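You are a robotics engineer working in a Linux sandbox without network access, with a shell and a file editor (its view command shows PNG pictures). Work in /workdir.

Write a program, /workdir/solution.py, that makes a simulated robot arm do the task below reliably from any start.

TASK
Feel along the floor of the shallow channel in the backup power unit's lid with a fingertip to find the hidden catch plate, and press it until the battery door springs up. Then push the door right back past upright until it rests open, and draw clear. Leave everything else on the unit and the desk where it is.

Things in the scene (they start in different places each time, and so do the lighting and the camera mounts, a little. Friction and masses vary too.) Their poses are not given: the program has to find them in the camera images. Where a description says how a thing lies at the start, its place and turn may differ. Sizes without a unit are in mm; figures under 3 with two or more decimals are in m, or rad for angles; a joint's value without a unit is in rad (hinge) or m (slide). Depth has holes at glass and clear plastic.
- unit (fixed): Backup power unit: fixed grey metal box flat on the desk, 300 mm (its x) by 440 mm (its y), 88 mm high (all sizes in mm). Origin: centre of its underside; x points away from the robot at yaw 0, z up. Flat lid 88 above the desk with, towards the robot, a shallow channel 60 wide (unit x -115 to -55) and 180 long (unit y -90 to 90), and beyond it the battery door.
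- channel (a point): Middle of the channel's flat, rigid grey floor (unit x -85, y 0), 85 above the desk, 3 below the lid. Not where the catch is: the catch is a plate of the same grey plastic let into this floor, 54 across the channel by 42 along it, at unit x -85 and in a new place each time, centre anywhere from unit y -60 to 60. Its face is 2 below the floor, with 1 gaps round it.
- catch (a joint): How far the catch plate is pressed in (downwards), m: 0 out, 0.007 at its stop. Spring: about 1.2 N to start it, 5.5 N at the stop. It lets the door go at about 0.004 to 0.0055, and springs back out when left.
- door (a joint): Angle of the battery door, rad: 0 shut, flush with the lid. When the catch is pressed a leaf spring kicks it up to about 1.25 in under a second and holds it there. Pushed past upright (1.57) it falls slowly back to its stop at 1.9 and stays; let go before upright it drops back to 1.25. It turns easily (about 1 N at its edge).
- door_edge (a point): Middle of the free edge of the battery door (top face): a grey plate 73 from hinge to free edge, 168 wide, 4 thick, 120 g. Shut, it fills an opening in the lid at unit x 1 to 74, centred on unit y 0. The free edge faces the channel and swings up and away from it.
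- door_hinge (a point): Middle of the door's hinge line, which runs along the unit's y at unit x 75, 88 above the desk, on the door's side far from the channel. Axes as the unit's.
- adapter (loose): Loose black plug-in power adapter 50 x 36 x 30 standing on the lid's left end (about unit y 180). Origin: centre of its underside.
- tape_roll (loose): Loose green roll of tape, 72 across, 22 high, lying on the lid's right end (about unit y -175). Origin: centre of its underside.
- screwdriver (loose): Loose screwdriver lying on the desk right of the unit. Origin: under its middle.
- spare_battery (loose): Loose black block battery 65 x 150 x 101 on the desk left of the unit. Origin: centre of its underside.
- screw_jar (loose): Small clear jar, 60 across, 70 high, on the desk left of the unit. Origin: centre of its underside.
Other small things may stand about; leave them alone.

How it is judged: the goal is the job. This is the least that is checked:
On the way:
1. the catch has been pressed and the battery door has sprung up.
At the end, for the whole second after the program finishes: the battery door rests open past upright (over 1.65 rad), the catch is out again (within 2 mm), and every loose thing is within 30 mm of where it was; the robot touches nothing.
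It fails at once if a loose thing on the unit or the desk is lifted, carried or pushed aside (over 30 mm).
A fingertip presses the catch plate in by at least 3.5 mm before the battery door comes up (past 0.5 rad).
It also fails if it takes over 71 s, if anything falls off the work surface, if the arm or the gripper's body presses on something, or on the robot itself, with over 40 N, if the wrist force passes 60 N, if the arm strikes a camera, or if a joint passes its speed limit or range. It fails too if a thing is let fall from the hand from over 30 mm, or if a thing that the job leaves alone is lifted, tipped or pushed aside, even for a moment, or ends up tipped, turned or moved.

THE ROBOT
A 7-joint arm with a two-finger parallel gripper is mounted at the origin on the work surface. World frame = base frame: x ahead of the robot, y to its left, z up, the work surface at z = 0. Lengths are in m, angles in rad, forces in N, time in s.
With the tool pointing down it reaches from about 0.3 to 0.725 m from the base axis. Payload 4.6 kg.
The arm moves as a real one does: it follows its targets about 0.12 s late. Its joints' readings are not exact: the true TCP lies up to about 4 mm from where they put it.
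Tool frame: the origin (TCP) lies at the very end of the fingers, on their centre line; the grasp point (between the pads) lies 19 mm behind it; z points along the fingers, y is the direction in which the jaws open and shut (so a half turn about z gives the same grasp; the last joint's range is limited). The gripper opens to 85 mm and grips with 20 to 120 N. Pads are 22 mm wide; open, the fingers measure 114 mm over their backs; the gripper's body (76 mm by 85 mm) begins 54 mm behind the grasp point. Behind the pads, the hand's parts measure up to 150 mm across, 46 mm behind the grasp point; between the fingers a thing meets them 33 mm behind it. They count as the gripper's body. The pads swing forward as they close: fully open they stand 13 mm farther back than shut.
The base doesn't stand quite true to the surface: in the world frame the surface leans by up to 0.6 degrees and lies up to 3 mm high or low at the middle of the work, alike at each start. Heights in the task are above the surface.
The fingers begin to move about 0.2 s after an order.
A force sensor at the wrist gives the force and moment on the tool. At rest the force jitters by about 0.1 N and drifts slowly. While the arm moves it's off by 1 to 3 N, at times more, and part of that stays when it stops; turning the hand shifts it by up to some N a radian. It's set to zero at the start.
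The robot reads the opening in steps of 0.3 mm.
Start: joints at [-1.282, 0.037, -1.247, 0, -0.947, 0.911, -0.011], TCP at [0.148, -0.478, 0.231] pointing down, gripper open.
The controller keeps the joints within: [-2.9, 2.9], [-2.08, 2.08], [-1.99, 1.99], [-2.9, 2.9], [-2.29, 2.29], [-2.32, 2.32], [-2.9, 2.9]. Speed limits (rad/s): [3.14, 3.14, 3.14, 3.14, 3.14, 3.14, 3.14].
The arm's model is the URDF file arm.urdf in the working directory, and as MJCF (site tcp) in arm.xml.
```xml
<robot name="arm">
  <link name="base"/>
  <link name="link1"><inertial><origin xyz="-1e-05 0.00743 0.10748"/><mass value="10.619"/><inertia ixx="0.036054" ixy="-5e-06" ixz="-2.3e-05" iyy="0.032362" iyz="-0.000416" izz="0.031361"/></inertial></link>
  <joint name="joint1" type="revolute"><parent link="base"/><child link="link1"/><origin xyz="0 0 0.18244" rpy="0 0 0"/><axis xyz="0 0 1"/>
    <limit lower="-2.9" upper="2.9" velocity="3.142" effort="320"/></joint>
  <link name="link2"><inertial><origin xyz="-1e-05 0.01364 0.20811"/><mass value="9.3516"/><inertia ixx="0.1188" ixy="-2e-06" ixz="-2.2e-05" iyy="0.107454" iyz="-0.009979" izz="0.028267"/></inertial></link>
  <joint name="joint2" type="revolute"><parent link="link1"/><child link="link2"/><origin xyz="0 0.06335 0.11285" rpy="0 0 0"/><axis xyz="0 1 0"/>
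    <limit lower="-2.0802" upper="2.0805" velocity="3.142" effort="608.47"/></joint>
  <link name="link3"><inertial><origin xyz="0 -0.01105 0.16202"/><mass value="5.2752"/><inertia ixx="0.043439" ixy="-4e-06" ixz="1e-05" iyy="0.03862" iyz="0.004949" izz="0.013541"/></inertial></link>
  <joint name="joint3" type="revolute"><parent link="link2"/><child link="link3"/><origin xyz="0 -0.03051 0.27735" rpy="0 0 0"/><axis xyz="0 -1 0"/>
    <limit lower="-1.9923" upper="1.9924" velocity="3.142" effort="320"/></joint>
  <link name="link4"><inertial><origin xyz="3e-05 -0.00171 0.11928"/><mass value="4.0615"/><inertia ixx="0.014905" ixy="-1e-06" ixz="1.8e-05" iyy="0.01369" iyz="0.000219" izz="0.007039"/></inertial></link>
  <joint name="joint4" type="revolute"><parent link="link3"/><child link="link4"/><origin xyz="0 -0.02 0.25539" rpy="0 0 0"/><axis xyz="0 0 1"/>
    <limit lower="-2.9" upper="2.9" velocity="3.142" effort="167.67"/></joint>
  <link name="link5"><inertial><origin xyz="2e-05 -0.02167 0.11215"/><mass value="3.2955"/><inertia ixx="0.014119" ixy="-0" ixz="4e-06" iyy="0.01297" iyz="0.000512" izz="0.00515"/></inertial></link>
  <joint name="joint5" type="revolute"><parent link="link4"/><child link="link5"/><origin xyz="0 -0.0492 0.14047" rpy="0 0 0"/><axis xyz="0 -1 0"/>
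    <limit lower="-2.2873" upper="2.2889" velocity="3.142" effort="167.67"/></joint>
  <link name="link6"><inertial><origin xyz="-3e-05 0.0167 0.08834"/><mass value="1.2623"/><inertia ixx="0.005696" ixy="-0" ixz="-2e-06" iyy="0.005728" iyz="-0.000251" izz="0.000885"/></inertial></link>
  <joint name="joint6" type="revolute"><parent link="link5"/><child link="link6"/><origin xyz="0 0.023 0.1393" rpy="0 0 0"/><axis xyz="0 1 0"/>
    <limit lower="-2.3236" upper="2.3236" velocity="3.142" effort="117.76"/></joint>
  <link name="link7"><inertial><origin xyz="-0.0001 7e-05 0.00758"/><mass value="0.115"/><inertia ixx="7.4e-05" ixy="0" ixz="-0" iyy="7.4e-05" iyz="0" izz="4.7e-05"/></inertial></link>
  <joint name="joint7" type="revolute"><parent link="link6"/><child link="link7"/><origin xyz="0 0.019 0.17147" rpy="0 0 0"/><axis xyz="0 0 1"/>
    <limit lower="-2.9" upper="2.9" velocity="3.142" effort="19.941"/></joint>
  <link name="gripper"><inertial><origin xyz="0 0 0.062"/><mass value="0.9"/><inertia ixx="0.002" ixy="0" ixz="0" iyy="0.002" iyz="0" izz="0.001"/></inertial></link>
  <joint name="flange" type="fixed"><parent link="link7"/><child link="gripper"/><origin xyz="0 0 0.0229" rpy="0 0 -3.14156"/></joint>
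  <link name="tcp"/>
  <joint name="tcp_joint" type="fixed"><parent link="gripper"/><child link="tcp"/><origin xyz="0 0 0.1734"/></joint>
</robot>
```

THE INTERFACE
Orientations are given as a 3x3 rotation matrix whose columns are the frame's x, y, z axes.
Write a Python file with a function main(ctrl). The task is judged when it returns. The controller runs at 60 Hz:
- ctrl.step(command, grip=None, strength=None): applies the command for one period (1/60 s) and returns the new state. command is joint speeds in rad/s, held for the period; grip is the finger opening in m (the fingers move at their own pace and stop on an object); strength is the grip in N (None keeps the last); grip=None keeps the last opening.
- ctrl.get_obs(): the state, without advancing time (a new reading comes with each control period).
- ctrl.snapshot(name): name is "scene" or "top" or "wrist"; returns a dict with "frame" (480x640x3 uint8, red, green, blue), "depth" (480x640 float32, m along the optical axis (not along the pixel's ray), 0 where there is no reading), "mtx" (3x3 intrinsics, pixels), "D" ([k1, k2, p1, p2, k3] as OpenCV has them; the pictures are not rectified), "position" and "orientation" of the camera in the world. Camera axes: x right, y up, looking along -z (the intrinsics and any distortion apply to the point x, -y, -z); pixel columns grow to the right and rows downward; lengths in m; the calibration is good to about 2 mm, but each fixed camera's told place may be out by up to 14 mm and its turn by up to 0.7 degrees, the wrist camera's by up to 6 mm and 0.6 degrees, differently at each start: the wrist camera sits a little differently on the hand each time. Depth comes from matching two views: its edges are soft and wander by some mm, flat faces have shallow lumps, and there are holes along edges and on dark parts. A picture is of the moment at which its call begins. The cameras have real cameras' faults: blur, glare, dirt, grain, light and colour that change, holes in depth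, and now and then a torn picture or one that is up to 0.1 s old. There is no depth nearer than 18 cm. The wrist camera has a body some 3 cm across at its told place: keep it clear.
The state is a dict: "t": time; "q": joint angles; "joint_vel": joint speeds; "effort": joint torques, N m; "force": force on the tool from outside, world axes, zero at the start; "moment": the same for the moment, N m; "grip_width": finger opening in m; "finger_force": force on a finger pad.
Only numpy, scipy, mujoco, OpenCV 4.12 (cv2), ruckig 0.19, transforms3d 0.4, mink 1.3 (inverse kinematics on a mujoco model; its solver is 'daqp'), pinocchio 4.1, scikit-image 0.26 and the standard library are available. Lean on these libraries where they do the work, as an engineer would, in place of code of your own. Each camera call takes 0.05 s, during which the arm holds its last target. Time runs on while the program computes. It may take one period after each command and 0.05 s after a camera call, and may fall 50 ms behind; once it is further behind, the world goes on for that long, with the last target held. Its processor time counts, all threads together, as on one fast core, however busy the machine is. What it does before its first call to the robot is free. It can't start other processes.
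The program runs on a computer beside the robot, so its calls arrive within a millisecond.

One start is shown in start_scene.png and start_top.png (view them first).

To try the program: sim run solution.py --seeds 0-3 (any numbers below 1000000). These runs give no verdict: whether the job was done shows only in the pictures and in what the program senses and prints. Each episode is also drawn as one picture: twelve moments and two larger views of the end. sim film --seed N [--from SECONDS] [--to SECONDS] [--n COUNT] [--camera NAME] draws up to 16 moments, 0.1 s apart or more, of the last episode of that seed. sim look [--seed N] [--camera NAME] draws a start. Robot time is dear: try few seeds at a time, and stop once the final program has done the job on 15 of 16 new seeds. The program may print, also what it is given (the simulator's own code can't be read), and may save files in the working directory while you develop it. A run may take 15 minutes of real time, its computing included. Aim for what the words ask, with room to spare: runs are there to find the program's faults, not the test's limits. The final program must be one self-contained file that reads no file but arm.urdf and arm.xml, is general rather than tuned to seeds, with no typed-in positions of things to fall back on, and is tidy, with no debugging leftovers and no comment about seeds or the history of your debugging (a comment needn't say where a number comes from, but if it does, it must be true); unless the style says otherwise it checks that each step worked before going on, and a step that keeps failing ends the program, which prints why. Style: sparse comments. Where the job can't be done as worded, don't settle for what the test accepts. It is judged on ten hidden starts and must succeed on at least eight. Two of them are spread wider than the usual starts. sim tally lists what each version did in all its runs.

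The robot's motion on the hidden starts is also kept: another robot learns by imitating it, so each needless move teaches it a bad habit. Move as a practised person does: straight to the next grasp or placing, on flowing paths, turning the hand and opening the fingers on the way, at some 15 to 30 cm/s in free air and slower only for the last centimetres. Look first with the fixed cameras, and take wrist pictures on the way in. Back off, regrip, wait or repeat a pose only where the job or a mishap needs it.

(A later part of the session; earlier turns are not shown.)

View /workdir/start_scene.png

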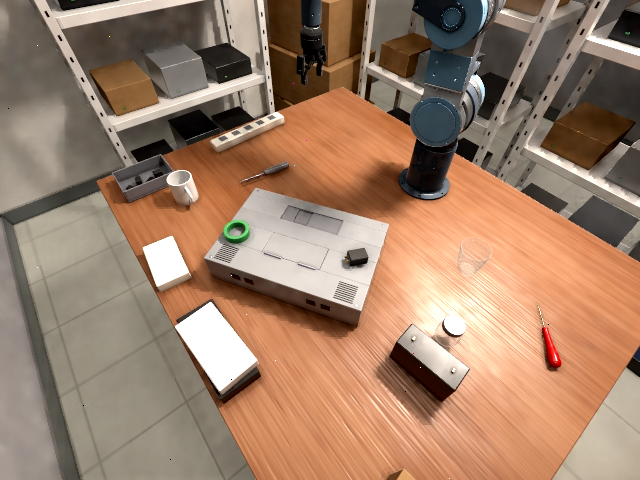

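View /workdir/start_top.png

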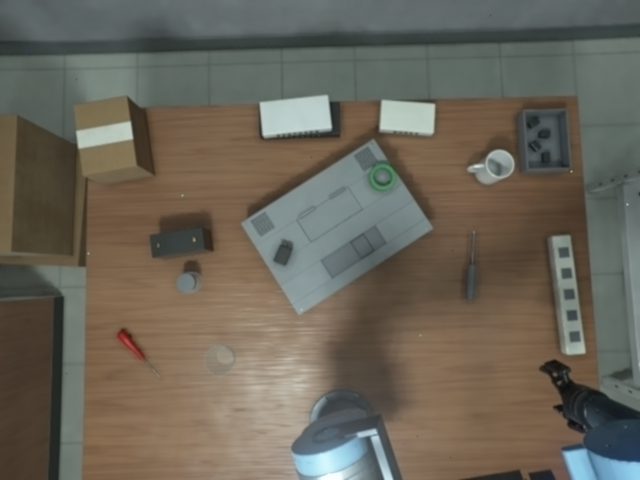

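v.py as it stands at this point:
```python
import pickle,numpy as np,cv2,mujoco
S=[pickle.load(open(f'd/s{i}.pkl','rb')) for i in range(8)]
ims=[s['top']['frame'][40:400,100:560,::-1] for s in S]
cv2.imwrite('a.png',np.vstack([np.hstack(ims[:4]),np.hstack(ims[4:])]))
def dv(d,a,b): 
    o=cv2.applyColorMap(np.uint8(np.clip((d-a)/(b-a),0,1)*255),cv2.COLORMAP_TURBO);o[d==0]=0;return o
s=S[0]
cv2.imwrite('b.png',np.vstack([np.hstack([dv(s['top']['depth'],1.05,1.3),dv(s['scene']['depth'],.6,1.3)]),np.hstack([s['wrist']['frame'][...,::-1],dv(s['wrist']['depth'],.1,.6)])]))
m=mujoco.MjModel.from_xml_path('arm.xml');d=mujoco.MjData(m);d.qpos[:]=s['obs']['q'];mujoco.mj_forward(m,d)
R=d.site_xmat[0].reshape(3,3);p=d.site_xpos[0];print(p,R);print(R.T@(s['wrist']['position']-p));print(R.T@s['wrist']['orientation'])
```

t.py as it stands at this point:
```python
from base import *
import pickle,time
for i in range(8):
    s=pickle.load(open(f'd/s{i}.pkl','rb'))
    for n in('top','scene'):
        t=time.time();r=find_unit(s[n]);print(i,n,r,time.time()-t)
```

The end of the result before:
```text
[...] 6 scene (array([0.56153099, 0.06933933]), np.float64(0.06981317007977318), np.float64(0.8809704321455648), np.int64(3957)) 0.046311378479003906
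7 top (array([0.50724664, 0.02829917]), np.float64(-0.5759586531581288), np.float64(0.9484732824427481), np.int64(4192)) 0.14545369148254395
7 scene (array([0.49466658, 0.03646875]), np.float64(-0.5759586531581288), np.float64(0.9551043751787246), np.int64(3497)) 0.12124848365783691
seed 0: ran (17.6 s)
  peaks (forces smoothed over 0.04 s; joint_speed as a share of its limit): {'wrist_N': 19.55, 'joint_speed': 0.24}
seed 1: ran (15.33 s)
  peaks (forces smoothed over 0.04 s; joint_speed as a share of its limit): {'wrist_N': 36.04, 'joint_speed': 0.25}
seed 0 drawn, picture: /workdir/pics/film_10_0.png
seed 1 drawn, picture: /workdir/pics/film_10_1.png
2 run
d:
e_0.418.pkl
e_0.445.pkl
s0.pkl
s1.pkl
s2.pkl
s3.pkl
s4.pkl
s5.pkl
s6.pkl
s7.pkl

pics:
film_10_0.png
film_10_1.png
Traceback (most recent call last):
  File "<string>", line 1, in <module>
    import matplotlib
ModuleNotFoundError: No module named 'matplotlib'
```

```bash
cd /workdir; cat > pl.py <<'E'
import numpy as np,cv2
def plot(t,series,w=1500,h=220):
    out=[]
    for name,ys in series:
        im=np.full((h,w,3),255,np.uint8); ys=np.atleast_2d(ys); lo,hi=ys.min(),ys.max()+1e-9
        X=lambda t:60+(t-T0)/(T1-T0)*(w-70); T0,T1=t[0],t[-1]; Y=lambda y:h-15-(y-lo)/(hi-lo)*(h-30)
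        for v in np.linspace(lo,hi,6): cv2.line(im,(60,int(Y(v))),(w,int(Y(v))),(220,)*3); cv2.putText(im,'%.1f'%v,(2,int(Y(v))+4),0,.4,(0,0,0))
        for v in np.arange(np.ceil(T0),T1): cv2.line(im,(int(X(v)),0),(int(X(v)),h),(220,)*3); cv2.putText(im,'%d'%v,(int(X(v)),h-2),0,.4,(0,0,0))
        for y,c in zip(ys,[(0,0,220),(0,150,0),(220,0,0),(0,0,0)]): cv2.polylines(im,[np.int32(np.c_[X(t),Y(y)])],False,c)
        cv2.putText(im,name,(70,14),0,.5,(0,0,0)); out.append(im)
    return np.vstack(out)
E
cat > v.py <<'E'
import pickle;from pl import *
rows=[];P=[]
for k in('0.445','0.418'):
    e=pickle.load(open(f'd/e_{k}.pkl','rb'));rows.append(np.hstack([e['shots'][i][0]['frame'][...,::-1] for i in(0,1,4)]))
    L=e['log'];print(L[-1,15:17]);P.append(plot(L[L[:,1]==0,0],[('F free',L[L[:,1]==0,9:12].T)]));L=L[(L[:,1]>0)&(L[:,4]<.101)]
    P.append(plot(L[:,0],[('z',np.minimum(L[:,[4,8]].T*1e3,92)),('F',L[:,9:12].T)]))
cv2.imwrite('a.png',np.vstack(rows));cv2.imwrite('b.png',np.vstack(P))
E
python v.py
```

View /workdir/a.png

View /workdir/b.png

View /workdir/pics/film_10_1.png

```text
[0. 0.]
[0. 0.]
```

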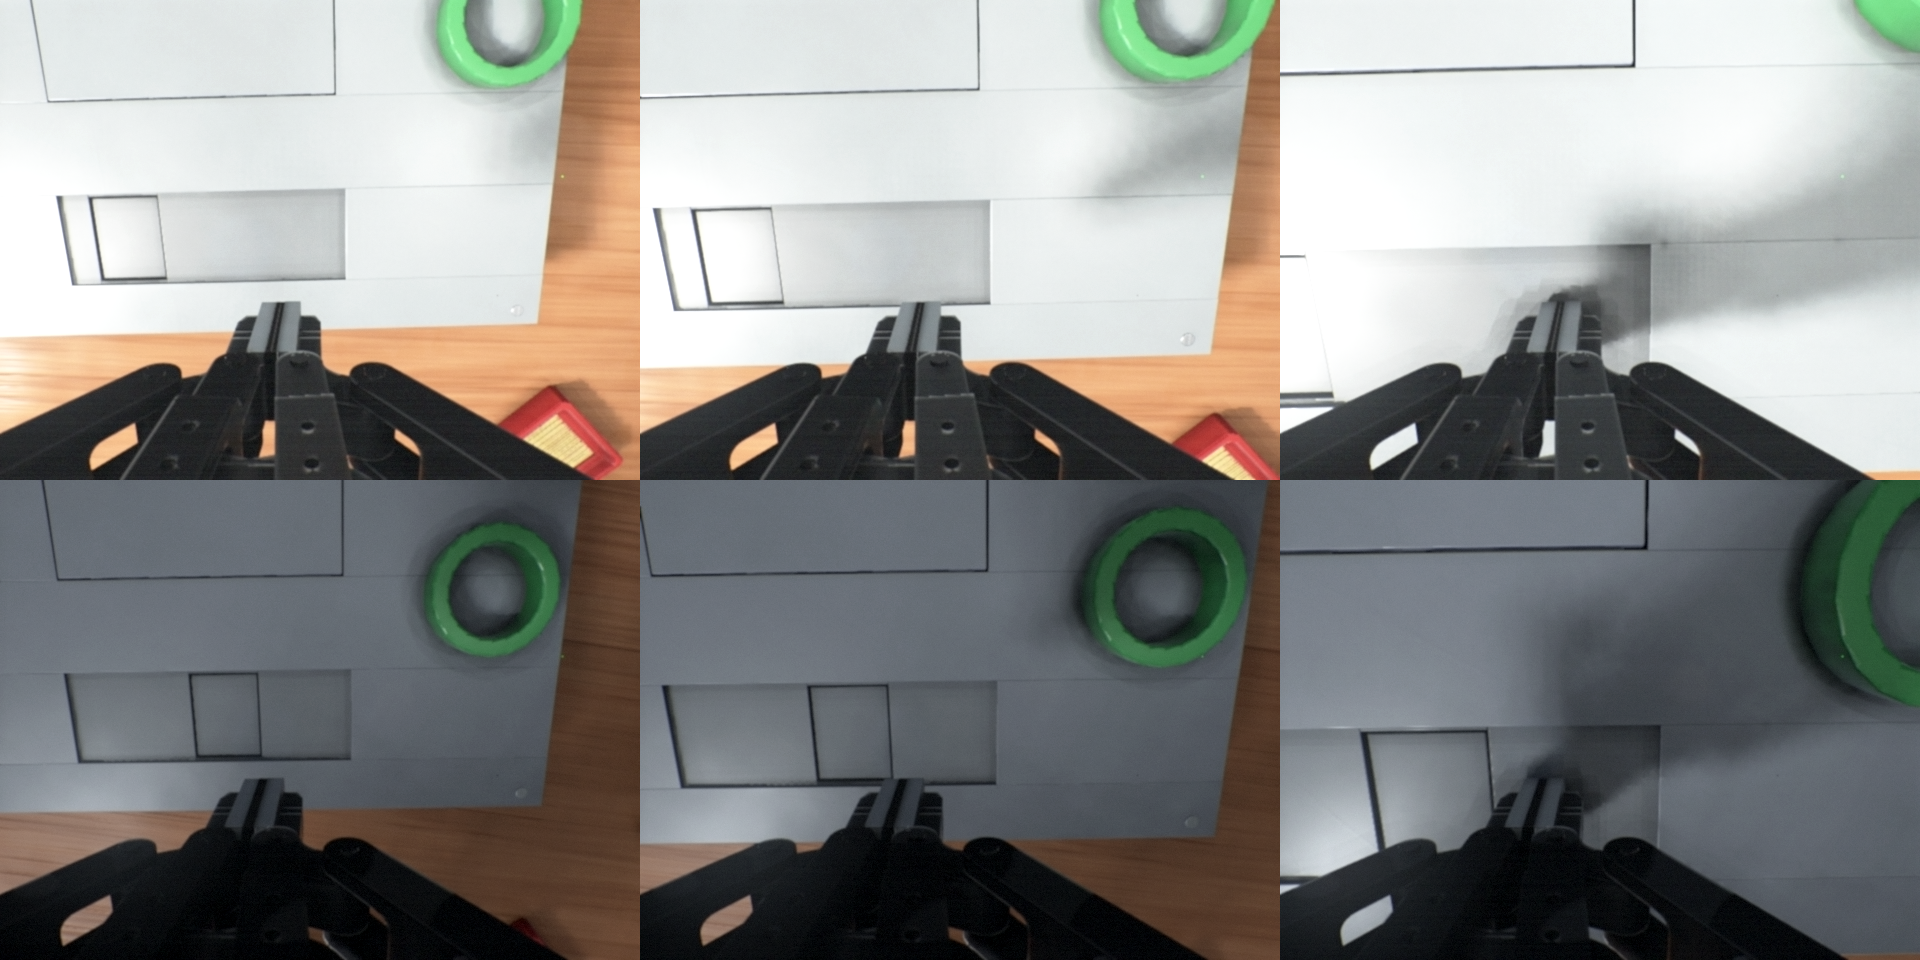

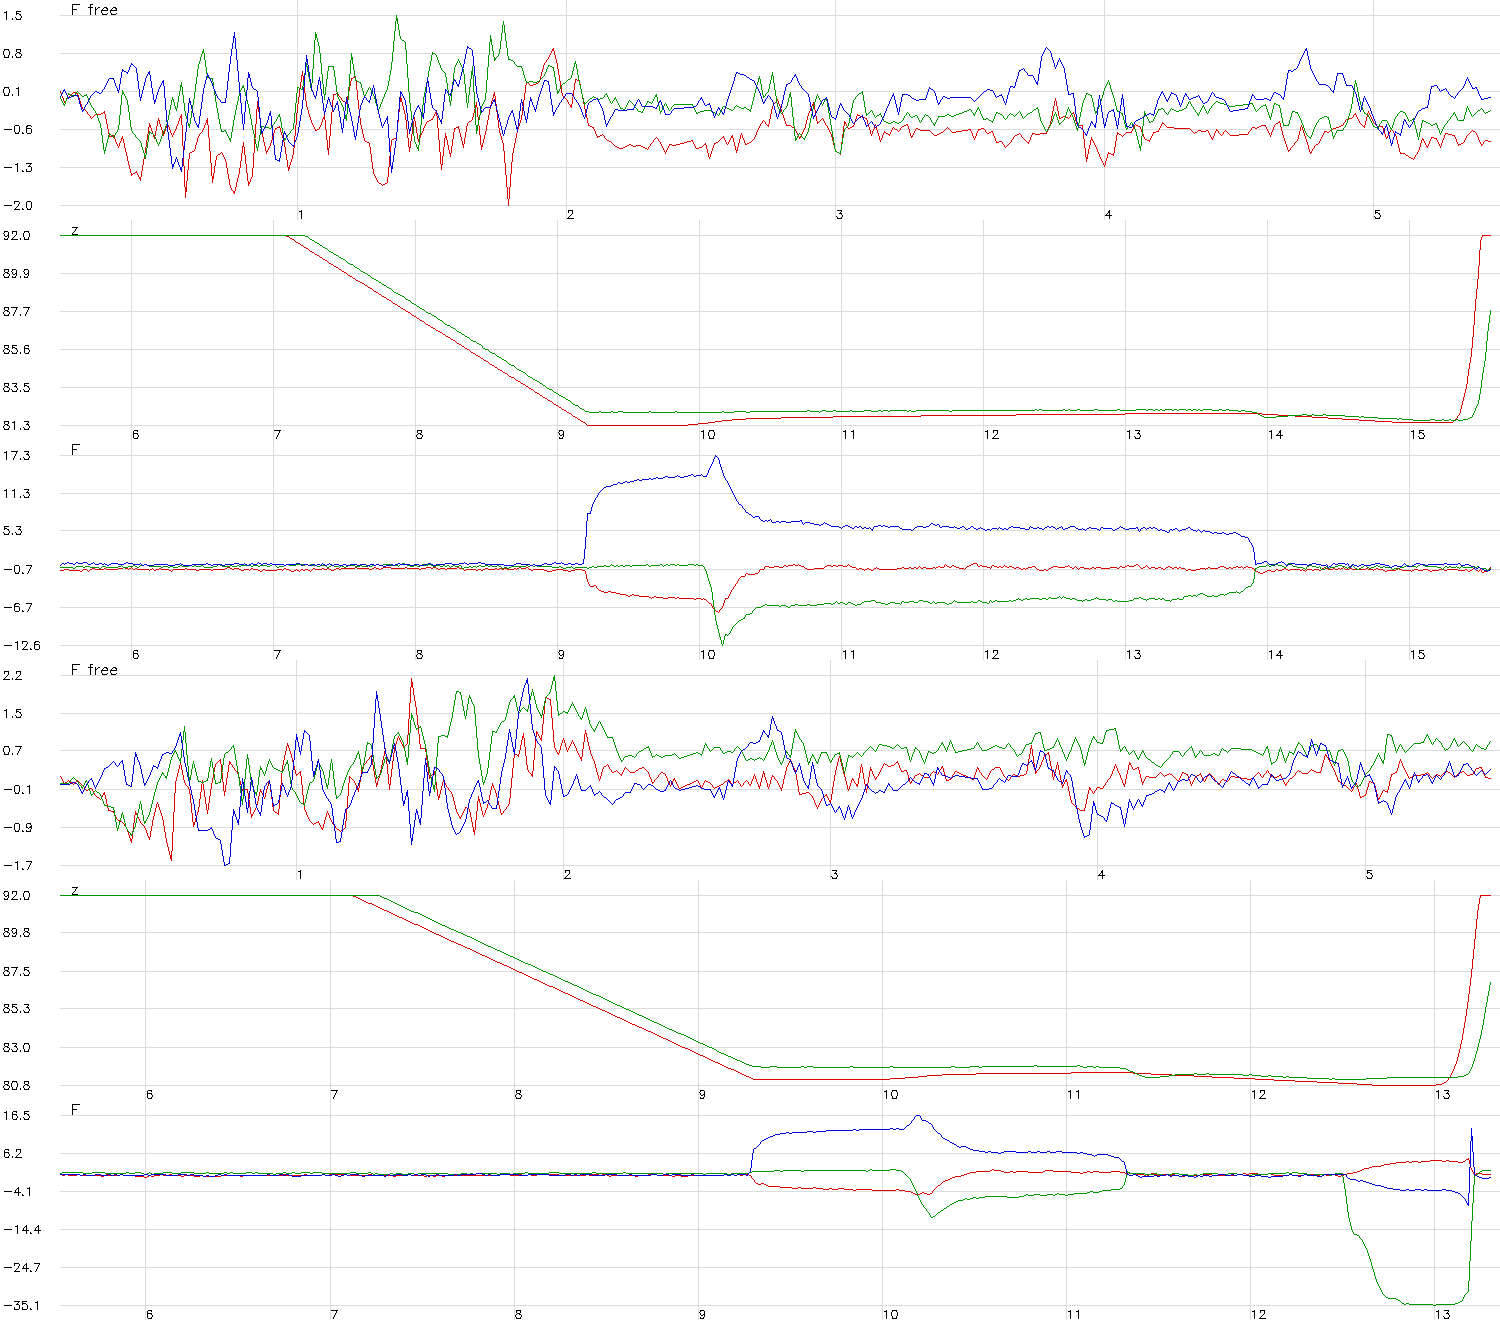

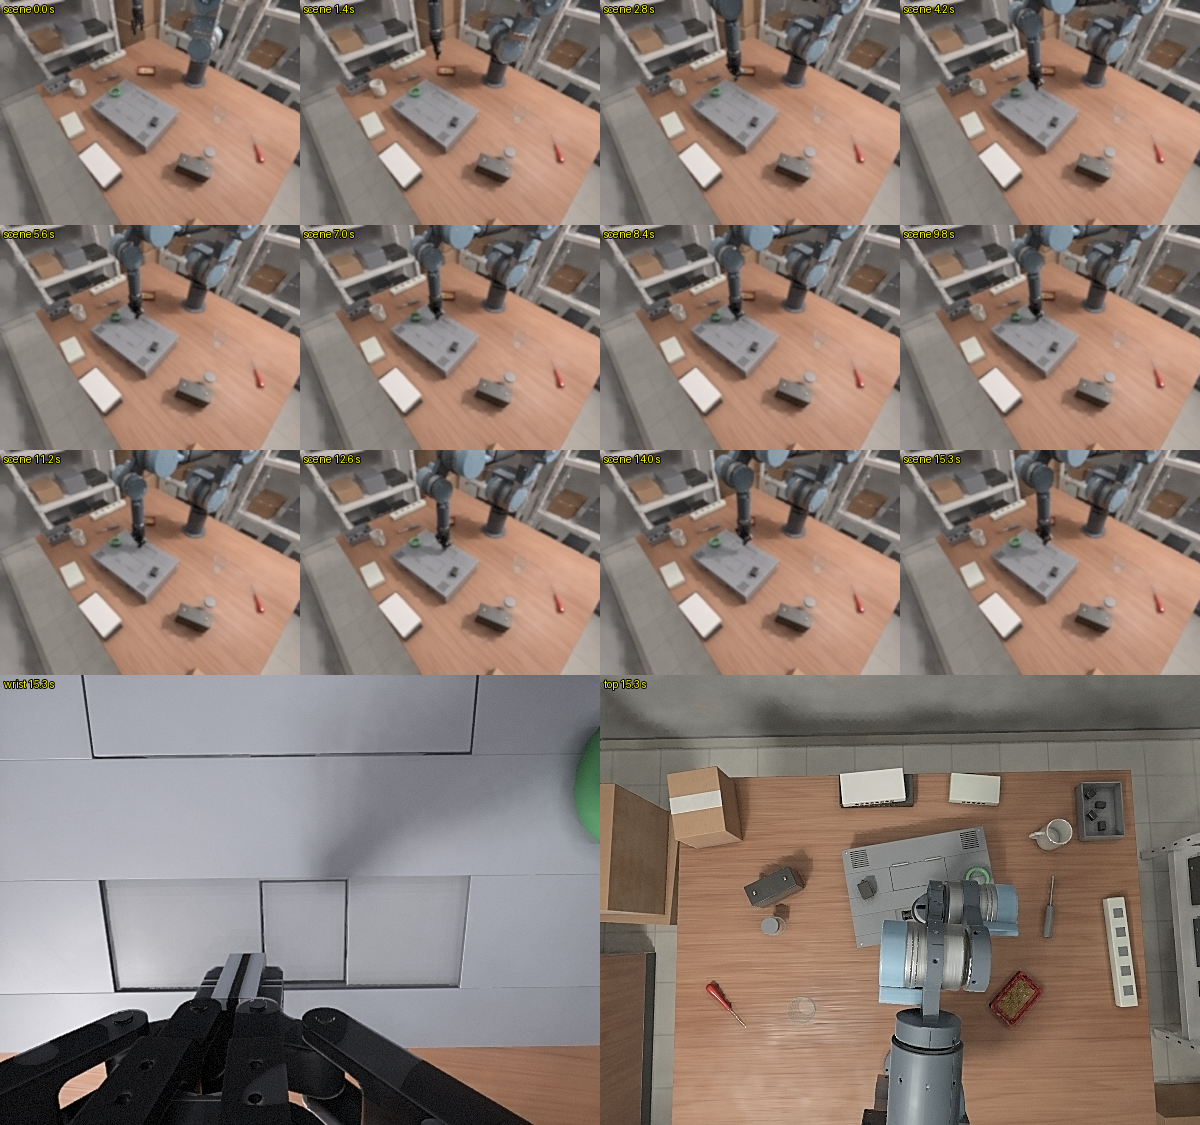

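```bash
cd /workdir; cat > solution.py <<'E'
"""Feel for the hidden catch of the backup power unit, press it, and push the battery door open."""
from dataclasses import dataclass

import cv2
import mink
import mujoco
import numpy as np
from ruckig import InputParameter, Ruckig, Trajectory
from scipy.interpolate import BPoly
from scipy.ndimage import gaussian_filter1d
from scipy.spatial.transform import Rotation

DT = 1 / 60
UP = np.array([0.0, 0.0, 1.0])

# The unit, in its own axes, with heights counted from the lid.
UNIT_SIZE = np.array([0.300, 0.440])
LID_HEIGHT = 0.088
CHANNEL_X, CHANNEL_HALF_WIDTH, CHANNEL_HALF_LENGTH, CHANNEL_DEPTH = -0.085, 0.030, 0.090, 0.003
RECESS_HALF_LENGTH, RECESS_DEPTH, CATCH_TRAVEL = 0.022, 0.002, 0.007
DOOR_GAP_X, DOOR_GAP_Y, HINGE_X, DOOR_LENGTH, DOOR_THICKNESS = 0.0005, 0.0845, 0.075, 0.073, 0.004
SPRUNG_ANGLE, PUSH_ANGLE, OPEN_ANGLE = 1.25, 1.79, 1.75

TIP_HALF_WIDTH, TIP_HALF_THICKNESS = 0.011, 0.0075
STROKE_END = 0.068
VIEW_HEIGHT, PUSH_HEIGHT, CLEAR_HEIGHT = 0.065, 0.058, 0.17
FREE_SPEED, NEAR_SPEED, SLIDE_SPEED, TOUCH_SPEED = 0.28, 0.06, 0.035, 0.008
SLIDE_FORCE, FIRM_FORCE, BLOCKED_FORCE = 4.0, 7.0, 25.0
ADMITTANCE = 1.5e-4  # m/s per N


class StepFailed(Exception):
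    pass


def turn(yaw):
    return Rotation.from_euler("z", yaw).as_matrix()


@dataclass
class Lid:
    """Pose of the middle of the unit's lid."""
    centre: np.ndarray
    yaw: float

    def world(self, x, y, z):
        return self.centre + turn(self.yaw) @ [x, y, z]

    def local(self, points):
        return (points - self.centre) @ turn(self.yaw)


# ---- Seeing ----

def cloud(shot, stride):
    v, u = np.mgrid[0:480:stride, 0:640:stride]
    depth = shot["depth"][v, u]
    seen = depth > 0
    if not seen.any():
        return np.empty((0, 3))
    pixels = np.stack([u[seen], v[seen]], 1).astype(np.float32)
    xy = cv2.undistortPoints(pixels[:, None], np.asarray(shot["mtx"]), np.asarray(shot["D"]))[:, 0]
    rays = np.c_[xy[:, 0], -xy[:, 1], -np.ones(len(xy))]
    return rays * depth[seen, None] @ np.transpose(shot["orientation"]) + shot["position"]


def find_lid(shot):
    """Fit the lid's rectangle to a fixed camera's depth picture; None if it does not fit."""
    points = cloud(shot, 3)
    points = points[(abs(points - [0.55, 0.0, 0.05]) < [0.45, 0.6, 0.1]).all(1)]
    basis = np.c_[points[:, :2], np.ones(len(points))]
    xy, height = points[:, :2], points[:, 2]
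    for band in (0.04, 0.015, 0.008):
        desk = abs(height) < band
        height = points[:, 2] - basis @ np.linalg.lstsq(basis[desk], points[desk, 2], rcond=None)[0]
    votes = np.select([abs(height - LID_HEIGHT) < 0.012, height < 0.05], [1.0, -1.0])
    cell, n = 0.005, 480
    box = np.rint(UNIT_SIZE[::-1] / cell).astype(int).tolist()

    def fit(yaw):
        axes = turn(yaw)[:2, :2]
        ij = (xy @ axes / cell + n / 2).astype(int)
        grid = np.bincount(ij[:, 0] * n + ij[:, 1], votes, n * n).reshape(n, n).astype(np.float32)
        _, score, _, (j, i) = cv2.minMaxLoc(cv2.boxFilter(grid, -1, box, normalize=False))
        return score, yaw, axes @ (np.array([i, j]) - n / 2) * cell

    yaw = 0.0
    for offsets in (np.arange(-80, 81, 8), np.arange(-5, 6)):
        score, yaw, centre = max((fit(yaw + a) for a in np.radians(offsets)), key=lambda f: f[0])
    inside = (abs((xy - centre) @ turn(yaw)[:2, :2]) < UNIT_SIZE / 2).all(1)
    if score < max(500, 0.75 * inside.sum()):
        return None
    return Lid(np.r_[centre, np.median(points[inside, 2])], yaw)


def refine_lid(shot, guess):
    """Match the lines of the lid, channel and door in a wrist picture; None if they are not there."""
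    points = guess.local(cloud(shot, 8))
    heights = points[(abs(points) < [0.12, 0.12, 0.025]).all(1), 2]
    if len(heights) < 100:
        return None
    centre = guess.centre + UP * np.median(heights)
    mtx = np.asarray(shot["mtx"])
    grey = cv2.undistort(cv2.cvtColor(shot["frame"], cv2.COLOR_RGB2GRAY), mtx, np.asarray(shot["D"]))
    grey = cv2.GaussianBlur(np.log(grey + np.float32(20)), (0, 0), 1.2)
    project = mtx @ np.diag([1, -1, -1]) @ np.transpose(shot["orientation"])
    mm, x0, y0, size = 0.001, -0.20, -0.14, (260, 280)
    shifts = np.arange(-30, 31)

    def edges(lid, dx, dy):
        """Edge strength in a plan view of the lid: 1 mm a pixel, columns along its x."""
        plan = project @ np.c_[turn(lid.yaw)[:, :2] * mm, lid.world(x0, y0, 0) - shot["position"]]
        view = cv2.warpPerspective(grey, plan, size, flags=cv2.INTER_LINEAR | cv2.WARP_INVERSE_MAP,
                                   borderMode=cv2.BORDER_REPLICATE)
        slope = abs(cv2.Sobel(view, -1, dx, dy, scale=1 / 8))
        return slope / (slope + 0.02)

    def match(profile, lines, origin):
        profile = gaussian_filter1d(profile - np.median(profile), 1.0)
        return np.interp((np.c_[lines] - origin) / mm + shifts, np.arange(len(profile)), profile)

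    def band(middle, half, origin):
        return slice(round((middle - half - origin) / mm), round((middle + half - origin) / mm))

    def across(lid):
        lines = [-UNIT_SIZE[0] / 2, CHANNEL_X - CHANNEL_HALF_WIDTH, CHANNEL_X + CHANNEL_HALF_WIDTH, DOOR_GAP_X]
        return match(edges(lid, 1, 0)[band(0, 0.085, y0)].mean(0), lines, x0).mean(0)

    lid = max((Lid(centre, guess.yaw + a) for a in np.radians(np.arange(-4, 4.1, 0.5))),
              key=lambda candidate: across(candidate).max())
    x_scores = across(lid)
    x = shifts[x_scores.argmax()] * mm
    ends = edges(lid, 0, 1)
    y_scores = np.vstack([match(ends[:, band(x + middle, 0.022, x0)].mean(1), [-half, half], y0) for middle, half
                          in ((CHANNEL_X, CHANNEL_HALF_LENGTH), (DOOR_GAP_X + 0.022, DOOR_GAP_Y))]).mean(0)
    if min(x_scores.max(), y_scores.max()) < 0.15:
        return None
    return Lid(lid.world(x, shifts[y_scores.argmax()] * mm, 0), lid.yaw)


def door_angle(shot, lid):
    """Angle about the hinge of whatever stands in the door's sweep; None if nothing is seen there."""
    x, y, z = lid.local(cloud(shot, 2)).T
    radius, angle = np.hypot(HINGE_X - x, z), np.arctan2(z, HINGE_X - x)
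    door = (abs(y) < 0.07) & (z > 0.02) & (radius > 0.04) & (radius < DOOR_LENGTH + 0.01)
    return float(np.median(angle[door])) if door.sum() >= 20 else None


def look(ctrl, camera, find, *args):
    for _ in range(3):
        found = find(ctrl.snapshot(camera), *args)
        if found is not None:
            return found
    return None


# ---- Moving ----

class Arm:
    """Steers the shut fingertips, pointing down, by position and yaw."""

    def __init__(self, ctrl):
        model = mujoco.MjModel.from_xml_path("arm.xml")
        self.commanded, self.measured = mink.Configuration(model), mink.Configuration(model)
        self.tool = mink.FrameTask("tcp", "site", position_cost=1.0, orientation_cost=0.5)
        self.posture = mink.PostureTask(model, cost=2e-3, gain=0.02)
        self.limits = [mink.ConfigurationLimit(model, min_distance_from_limits=0.05),
                       mink.VelocityLimit(model, {f"joint{i}": 2.0 for i in range(1, 8)})]
        self.ctrl = ctrl
        self.obs = ctrl.get_obs()
        self.commanded.update(self.obs["q"])
        self.posture.set_target(self.obs["q"])
        pose = self.commanded.get_transform_frame_to_world("tcp", "site").as_matrix()
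        self.target, self.yaw = pose[:3, 3], np.arctan2(pose[1, 0], pose[0, 0])
        self.velocity = np.zeros(3)
        self.readings = [self.obs["force"]]
        self.bias = np.zeros(3)

    @property
    def tip(self):
        self.measured.update(self.obs["q"])
        return self.measured.get_transform_frame_to_world("tcp", "site").translation()

    @property
    def force(self):
        return self.obs["force"] - self.bias

    def tare(self):
        self.bias = np.mean(self.readings, 0)

    def step(self, target):
        rotation = mink.SO3.from_matrix(turn(self.yaw) @ np.diag([1.0, -1.0, -1.0]))
        self.tool.set_target(mink.SE3.from_rotation_and_translation(rotation, target))
        command = mink.solve_ik(self.commanded, [self.tool, self.posture], DT, "daqp", damping=1e-8,
                                limits=self.limits)
        self.commanded.integrate_inplace(command, DT)
        self.velocity, self.target = (target - self.target) / DT, target
        self.obs = self.ctrl.step(command, grip=0.0, strength=40)
        self.readings = self.readings[-5:] + [self.obs["force"]]

    def hold(self, seconds):
        for _ in range(round(seconds / DT)):
            self.step(self.target)

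    def sweep(self, controls, speed, end_speed=0.0, yaw=None, max_force=10.0):
        """Follow the Bezier curve from here over the control points; False if something stops the hand."""
        curve = BPoly(np.array([self.target, *controls])[:, None], [0, 1])
        knots = np.linspace(0, 1, 400)
        lengths = np.r_[0, np.cumsum(np.linalg.norm(np.diff(curve(knots), axis=0), axis=1))]
        request, timing = InputParameter(1), Trajectory(1)
        request.current_position, request.target_position = [0.0], [lengths[-1]]
        request.current_velocity, request.target_velocity = [np.linalg.norm(self.velocity)], [end_speed]
        request.max_velocity, request.max_acceleration, request.max_jerk = [speed], [0.8], [8.0]
        Ruckig(1).calculate(request, timing)
        first_yaw, swing = self.yaw, 0.0 if yaw is None else yaw - self.yaw
        max_force += np.linalg.norm(self.force)
        for t in np.linspace(0, timing.duration, int(timing.duration / DT) + 2)[1:]:
            distance = timing.at_time(t)[0][0]
            self.yaw = first_yaw + swing * np.sin(np.pi / 2 * min(1, t / (0.8 * timing.duration))) ** 2
            self.step(curve(np.interp(distance, lengths, knots)))
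            if np.linalg.norm(self.force) > max_force:
                self.step(self.tip)
                self.hold(DT)
                return False
        return True

    def travel(self, *args, **kwargs):
        if not self.sweep(*args, **kwargs):
            raise StepFailed("the hand met something in what should be free air")


# ---- The job ----

def locate_unit(ctrl):
    """The best guess at the lid, and the lid as each fixed camera sees it."""
    for _ in range(3):
        views = {camera: look(ctrl, camera, find_lid) for camera in ("scene", "top")}
        views = {camera: lid for camera, lid in views.items() if lid}
        poses = np.array([[*lid.centre[:2], lid.yaw] for lid in views.values()])
        if views and (np.ptp(poses, axis=0) < [0.055, 0.055, 0.1]).all():
            x, y, yaw = poses.mean(0)
            return Lid(np.array([x, y, LID_HEIGHT]), yaw), views
    raise StepFailed("the fixed cameras do not show where the unit is")


def approach_channel(arm, guess):
    """Come down over the channel's near end, correcting the aim from a wrist picture on the way."""
    view = guess.world(CHANNEL_X, -STROKE_END, VIEW_HEIGHT)
    arm.travel([view + 0.10 * UP, view + 0.07 * UP, view + 0.04 * UP, view], FREE_SPEED, NEAR_SPEED / 2, guess.yaw)
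    lid = look(arm.ctrl, "wrist", refine_lid, guess)
    if lid is None:
        raise StepFailed("the wrist camera does not show the channel and the door")
    above = lid.world(CHANNEL_X, -STROKE_END, 0)
    above[2] = (above[2] + LID_HEIGHT) / 2 + 0.005
    arm.travel([view - 0.02 * UP, above + 0.02 * UP, above], 2 * NEAR_SPEED, TOUCH_SPEED)
    arm.travel([above - 0.0015 * UP], TOUCH_SPEED, TOUCH_SPEED)
    arm.tare()
    return lid


def probe(arm, lid, ahead):
    """Press down, moving on by `ahead` along the channel; True if what lies there gives like the catch."""
    along = turn(lid.yaw)[:, 1]
    lowest = lid.centre[2] - 0.026
    touched = None
    while arm.target[2] > lowest:
        force, height = arm.force, arm.tip[2]
        if force[2] < 1.2:
            touched = None
        elif touched is None:
            touched = height
        give = 0.0 if touched is None else touched - height
        if give > CATCH_TRAVEL - 0.0012:
            return True
        if force[2] > FIRM_FORCE:
            arm.step(np.r_[arm.target[:2], height - 0.0004])
            return give > 0.002
        onward = min(ahead, SLIDE_SPEED * DT, np.sqrt(0.3 * ahead) * DT)
        ahead -= onward
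        yielding = 2 * ADMITTANCE * np.r_[force[:2], 0]
        arm.step(arm.target + onward * along + (yielding - TOUCH_SPEED * UP) * DT)
    raise StepFailed("the fingertip met nothing where the channel should be")


def slide(arm, lid):
    """Stroke the floor lightly until it drops away; returns how far ahead the middle of the recess lies."""
    along = turn(lid.yaw)[:, 1]
    speed, unloaded = 0.0, []
    while lid.local(arm.target)[1] < STROKE_END:
        force = arm.force
        if -force @ along > BLOCKED_FORCE:
            raise StepFailed("the fingertip is blocked in the channel")
        unloaded = unloaded + [arm.tip] if force[2] < SLIDE_FORCE / 3 else []
        if len(unloaded) == 3:
            return max(0.0, (unloaded[0] - arm.target) @ along + RECESS_HALF_LENGTH - TIP_HALF_THICKNESS)
        speed = min(SLIDE_SPEED, speed + 0.15 * DT)
        arm.step(arm.target + (speed * along + ADMITTANCE * (force[2] - SLIDE_FORCE) * UP) * DT)
    raise StepFailed("felt along the whole channel without finding the catch")


def press_catch(arm, lid):
    """Find the catch by touch and press it home; returns the lid's height as felt."""
    ahead = 0.0
    for _ in range(10):
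        if probe(arm, lid, ahead):
            return arm.target[2] + CATCH_TRAVEL + RECESS_DEPTH + CHANNEL_DEPTH
        ahead = slide(arm, lid)
    raise StepFailed("the fingertip keeps losing the channel's floor")


def await_door(arm, views):
    """Keep the catch pressed until the door is seen to rise."""
    for _ in range(10):
        for _ in range(10):
            arm.step(arm.target + ADMITTANCE * (arm.force - FIRM_FORCE * UP) * DT)
        camera, lid = next(iter(views.items()))
        angle = door_angle(arm.ctrl.snapshot(camera), lid)
        if angle is not None and angle > 0.6:
            return
    raise StepFailed("the catch is pressed but the door has not sprung up")


def push_door(arm, lid, felt_height):
    """Push the door past upright, draw clear, and check that it stays open."""
    felt = Lid(np.r_[lid.centre[:2], felt_height], lid.yaw)
    y = np.clip(felt.local(arm.target)[1], -0.04, 0.04)
    meet_x = HINGE_X - DOOR_LENGTH * np.cos(SPRUNG_ANGLE) - DOOR_THICKNESS - TIP_HALF_WIDTH
    past_x = HINGE_X - PUSH_HEIGHT / np.tan(PUSH_ANGLE) - DOOR_THICKNESS - TIP_HALF_WIDTH
    lead_in = arm.target + 0.05 * UP
    for further in (0.0, 0.006, 0.012):
        arm.travel([lead_in, felt.world(meet_x - 0.07, y, PUSH_HEIGHT), felt.world(meet_x - 0.012, y, PUSH_HEIGHT)],
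                   FREE_SPEED, NEAR_SPEED)
        arm.sweep([felt.world(past_x + further, y, PUSH_HEIGHT)], NEAR_SPEED, max_force=FIRM_FORCE)
        arm.travel([felt.world(meet_x, y, PUSH_HEIGHT + 0.04), felt.world(0, y, CLEAR_HEIGHT)], FREE_SPEED)
        for _ in range(8):
            angle = look(arm.ctrl, "wrist", door_angle, lid)
            if angle is None:
                raise StepFailed("the door cannot be seen after the push")
            if angle > OPEN_ANGLE:
                return angle
            if angle < SPRUNG_ANGLE + 0.15:
                break
            arm.hold(0.25)
        lead_in = felt.world(meet_x - 0.06, y, PUSH_HEIGHT + 0.04)
    raise StepFailed("the door will not stay open")


def main(ctrl):
    cv2.setNumThreads(1)
    arm = Arm(ctrl)
    try:
        guess, views = locate_unit(ctrl)
        lid = approach_channel(arm, guess)
        felt_height = press_catch(arm, lid)
        print(f"Catch pressed at unit y {1000 * lid.local(arm.tip)[1]:.0f} mm.")
        await_door(arm, views)
        angle = push_door(arm, lid, felt_height)
        print(f"Done: the door is open at {angle:.2f} rad.")
    except StepFailed as reason:
        print(f"Stopped: {reason}.")
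        arm.hold(DT)
        if arm.target[2] < LID_HEIGHT + VIEW_HEIGHT:
            arm.sweep([arm.tip + 0.1 * UP], 2 * NEAR_SPEED, max_force=BLOCKED_FORCE)
E
cat > tail.txt <<'E'

import pickle
_main=main
class _W:
    def __init__(s,c): s.c=c; s.shots=[]
    def get_obs(s): return s.c.get_obs()
    def step(s,*a,**k): return s.c.step(*a,**k)
    def snapshot(s,n):
        t=s.c.get_obs()['t']; r=s.c.snapshot(n); s.shots.append((n,t,r)); return r
_L=[];_E=[]
_st=Arm.step
def _step(s,t):
    _st(s,t); _L.append(np.r_[s.obs['t'],s.target,s.tip,s.force,s.obs['q']])
Arm.step=_step
def _wrap(n):
    f=globals()[n]
    def g(*a,**k):
        r=f(*a,**k); t=_L[-1][0] if _L else 0; _E.append((n,t,r))
        if n!='find_lid': print('  %.2f'%t,n,r, 'z=%.4f'%_L[-1][6] if _L else '')
        return r
    globals()[n]=g
np.set_printoptions(precision=4,suppress=True,legacy='1.25')
for _n in('find_lid','refine_lid','door_angle','probe','slide','press_catch'): _wrap(_n)
def main(ctrl):
    w=_W(ctrl)
    try: _main(w)
    finally:
        k="%.4f"%[s for s in w.shots if s[0]=='top'][0][2]['position'][0]; print(k)
        pickle.dump(dict(shots=w.shots,log=np.array(_L),ev=[(n,t,(r.centre,r.yaw) if isinstance(r,Lid) else r) for n,t,r in _E]),open(f"d/r_{k}.pkl",'wb'))
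E
cat > t.py <<'E'
from solution import *
import pickle,time
cv2.setNumThreads(1)
for k in('0.445','0.418'):
    e=pickle.load(open(f'd/e_{k}.pkl','rb'))
    for i in (0,1,2):
      for d in ([0,0,0],[.02,-.02,.03],[-.02,.02,-.03]):
        t=time.time();r=refine_lid(e['shots'][i][0],Lid(np.r_[e['c']+d[:2],.088],e['yaw']+d[2]));print(k,i,r,round(time.time()-t,3))
for i in range(8):
    s=pickle.load(open(f'd/s{i}.pkl','rb'));print([find_lid(s[n]) for n in('top','scene')])
E
python t.py
```

```text
0.445 0 Lid(centre=array([ 0.5263028 , -0.04132452,  0.08569458]), yaw=np.float64(0.0698131700797732)) 0.03
0.445 0 Lid(centre=array([ 0.52698154, -0.04150654,  0.08552786]), yaw=np.float64(0.0649065850398866)) 0.026
0.445 0 Lid(centre=array([ 0.52681468, -0.04087729,  0.08593719]), yaw=np.float64(0.07471975511965978)) 0.024
0.445 1 Lid(centre=array([ 0.52730037, -0.04125476,  0.08546939]), yaw=np.float64(0.0698131700797732)) 0.025
0.445 1 Lid(centre=array([ 0.52673094, -0.04073147,  0.0854464 ]), yaw=np.float64(0.07363323129985824)) 0.025
0.445 1 Lid(centre=array([ 0.52681468, -0.04087729,  0.08567458]), yaw=np.float64(0.07471975511965978)) 0.024
0.445 2 Lid(centre=array([ 0.5272949 , -0.04129892,  0.08466353]), yaw=np.float64(0.07853981633974483)) 0.026
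0.445 2 Lid(centre=array([ 0.52680451, -0.04172876,  0.08483955]), yaw=np.float64(0.07363323129985824)) 0.025
0.445 2 Lid(centre=array([ 0.5267145 , -0.04200055,  0.08450846]), yaw=np.float64(0.06599310885968813)) 0.026
0.418 0 Lid(centre=array([ 0.55545593, -0.02980883,  0.0845538 ]), yaw=np.float64(0.15707963267948966)) 0.035
0.418 0 Lid(centre=array([ 0.55514273, -0.02963037,  0.08452864]), yaw=np.float64(0.15217304763960304)) 0.035
0.418 0 Lid(centre=array([ 0.55502575, -0.02882923,  0.0847148 ]), yaw=np.float64(0.17071286397934787)) 0.033
0.418 1 Lid(centre=array([ 0.5554974 , -0.02984628,  0.08443442]), yaw=np.float64(0.1658062789394613)) 0.038
0.418 1 Lid(centre=array([ 0.55500888, -0.02984586,  0.0844697 ]), yaw=np.float64(0.1608996938995747)) 0.037
0.418 1 Lid(centre=array([ 0.55497916, -0.02994838,  0.0845127 ]), yaw=np.float64(0.16198621771937624)) 0.037
0.418 2 Lid(centre=array([ 0.5554974 , -0.02984628,  0.08377269]), yaw=np.float64(0.1658062789394613)) 0.036
0.418 2 Lid(centre=array([ 0.55599596, -0.02968565,  0.08398131]), yaw=np.float64(0.1608996938995747)) 0.037
0.418 2 Lid(centre=array([ 0.55596607, -0.0297871 ,  0.0835383 ]), yaw=np.float64(0.16198621771937624)) 0.036
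[Lid(centre=array([ 0.53766864, -0.03691118,  0.09209082]), yaw=np.float64(0.05235987755982989)), Lid(centre=array([ 0.5217772 , -0.04181571,  0.09561144]), yaw=np.float64(0.03490658503988659))]
[Lid(centre=array([ 0.55393359, -0.01351205,  0.07427407]), yaw=np.float64(0.15707963267948966)), Lid(centre=array([ 0.5627829 , -0.03742209,  0.07398868]), yaw=np.float64(0.15707963267948966))]
[Lid(centre=array([0.61311044, 0.0521592 , 0.09633636]), yaw=np.float64(0.05235987755982989)), Lid(centre=array([0.59261449, 0.06109878, 0.07373555]), yaw=np.float64(0.05235987755982989))]
[Lid(centre=array([0.58604531, 0.05478044, 0.09299009]), yaw=np.float64(-0.017453292519943295)), Lid(centre=array([0.585     , 0.06      , 0.08063611]), yaw=np.float64(0.0))]
[Lid(centre=array([ 0.58283831, -0.06745004,  0.06944279]), yaw=np.float64(-0.19198621771937624)), Lid(centre=array([ 0.58664698, -0.06760413,  0.09719901]), yaw=np.float64(-0.15707963267948966))]
[Lid(centre=array([0.54920464, 0.12399302, 0.07523963]), yaw=np.float64(-0.12217304763960307)), Lid(centre=array([0.54798594, 0.11406756, 0.08558698]), yaw=np.float64(-0.12217304763960307))]
[Lid(centre=array([0.55190414, 0.06365394, 0.08744382]), yaw=np.float64(0.06981317007977318)), Lid(centre=array([0.56153099, 0.06933933, 0.08435063]), yaw=np.float64(0.06981317007977318))]
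[Lid(centre=array([0.50724664, 0.02829917, 0.08228745]), yaw=np.float64(-0.5759586531581288)), Lid(centre=array([0.49466658, 0.03646875, 0.08935188]), yaw=np.float64(-0.5759586531581288))]
```

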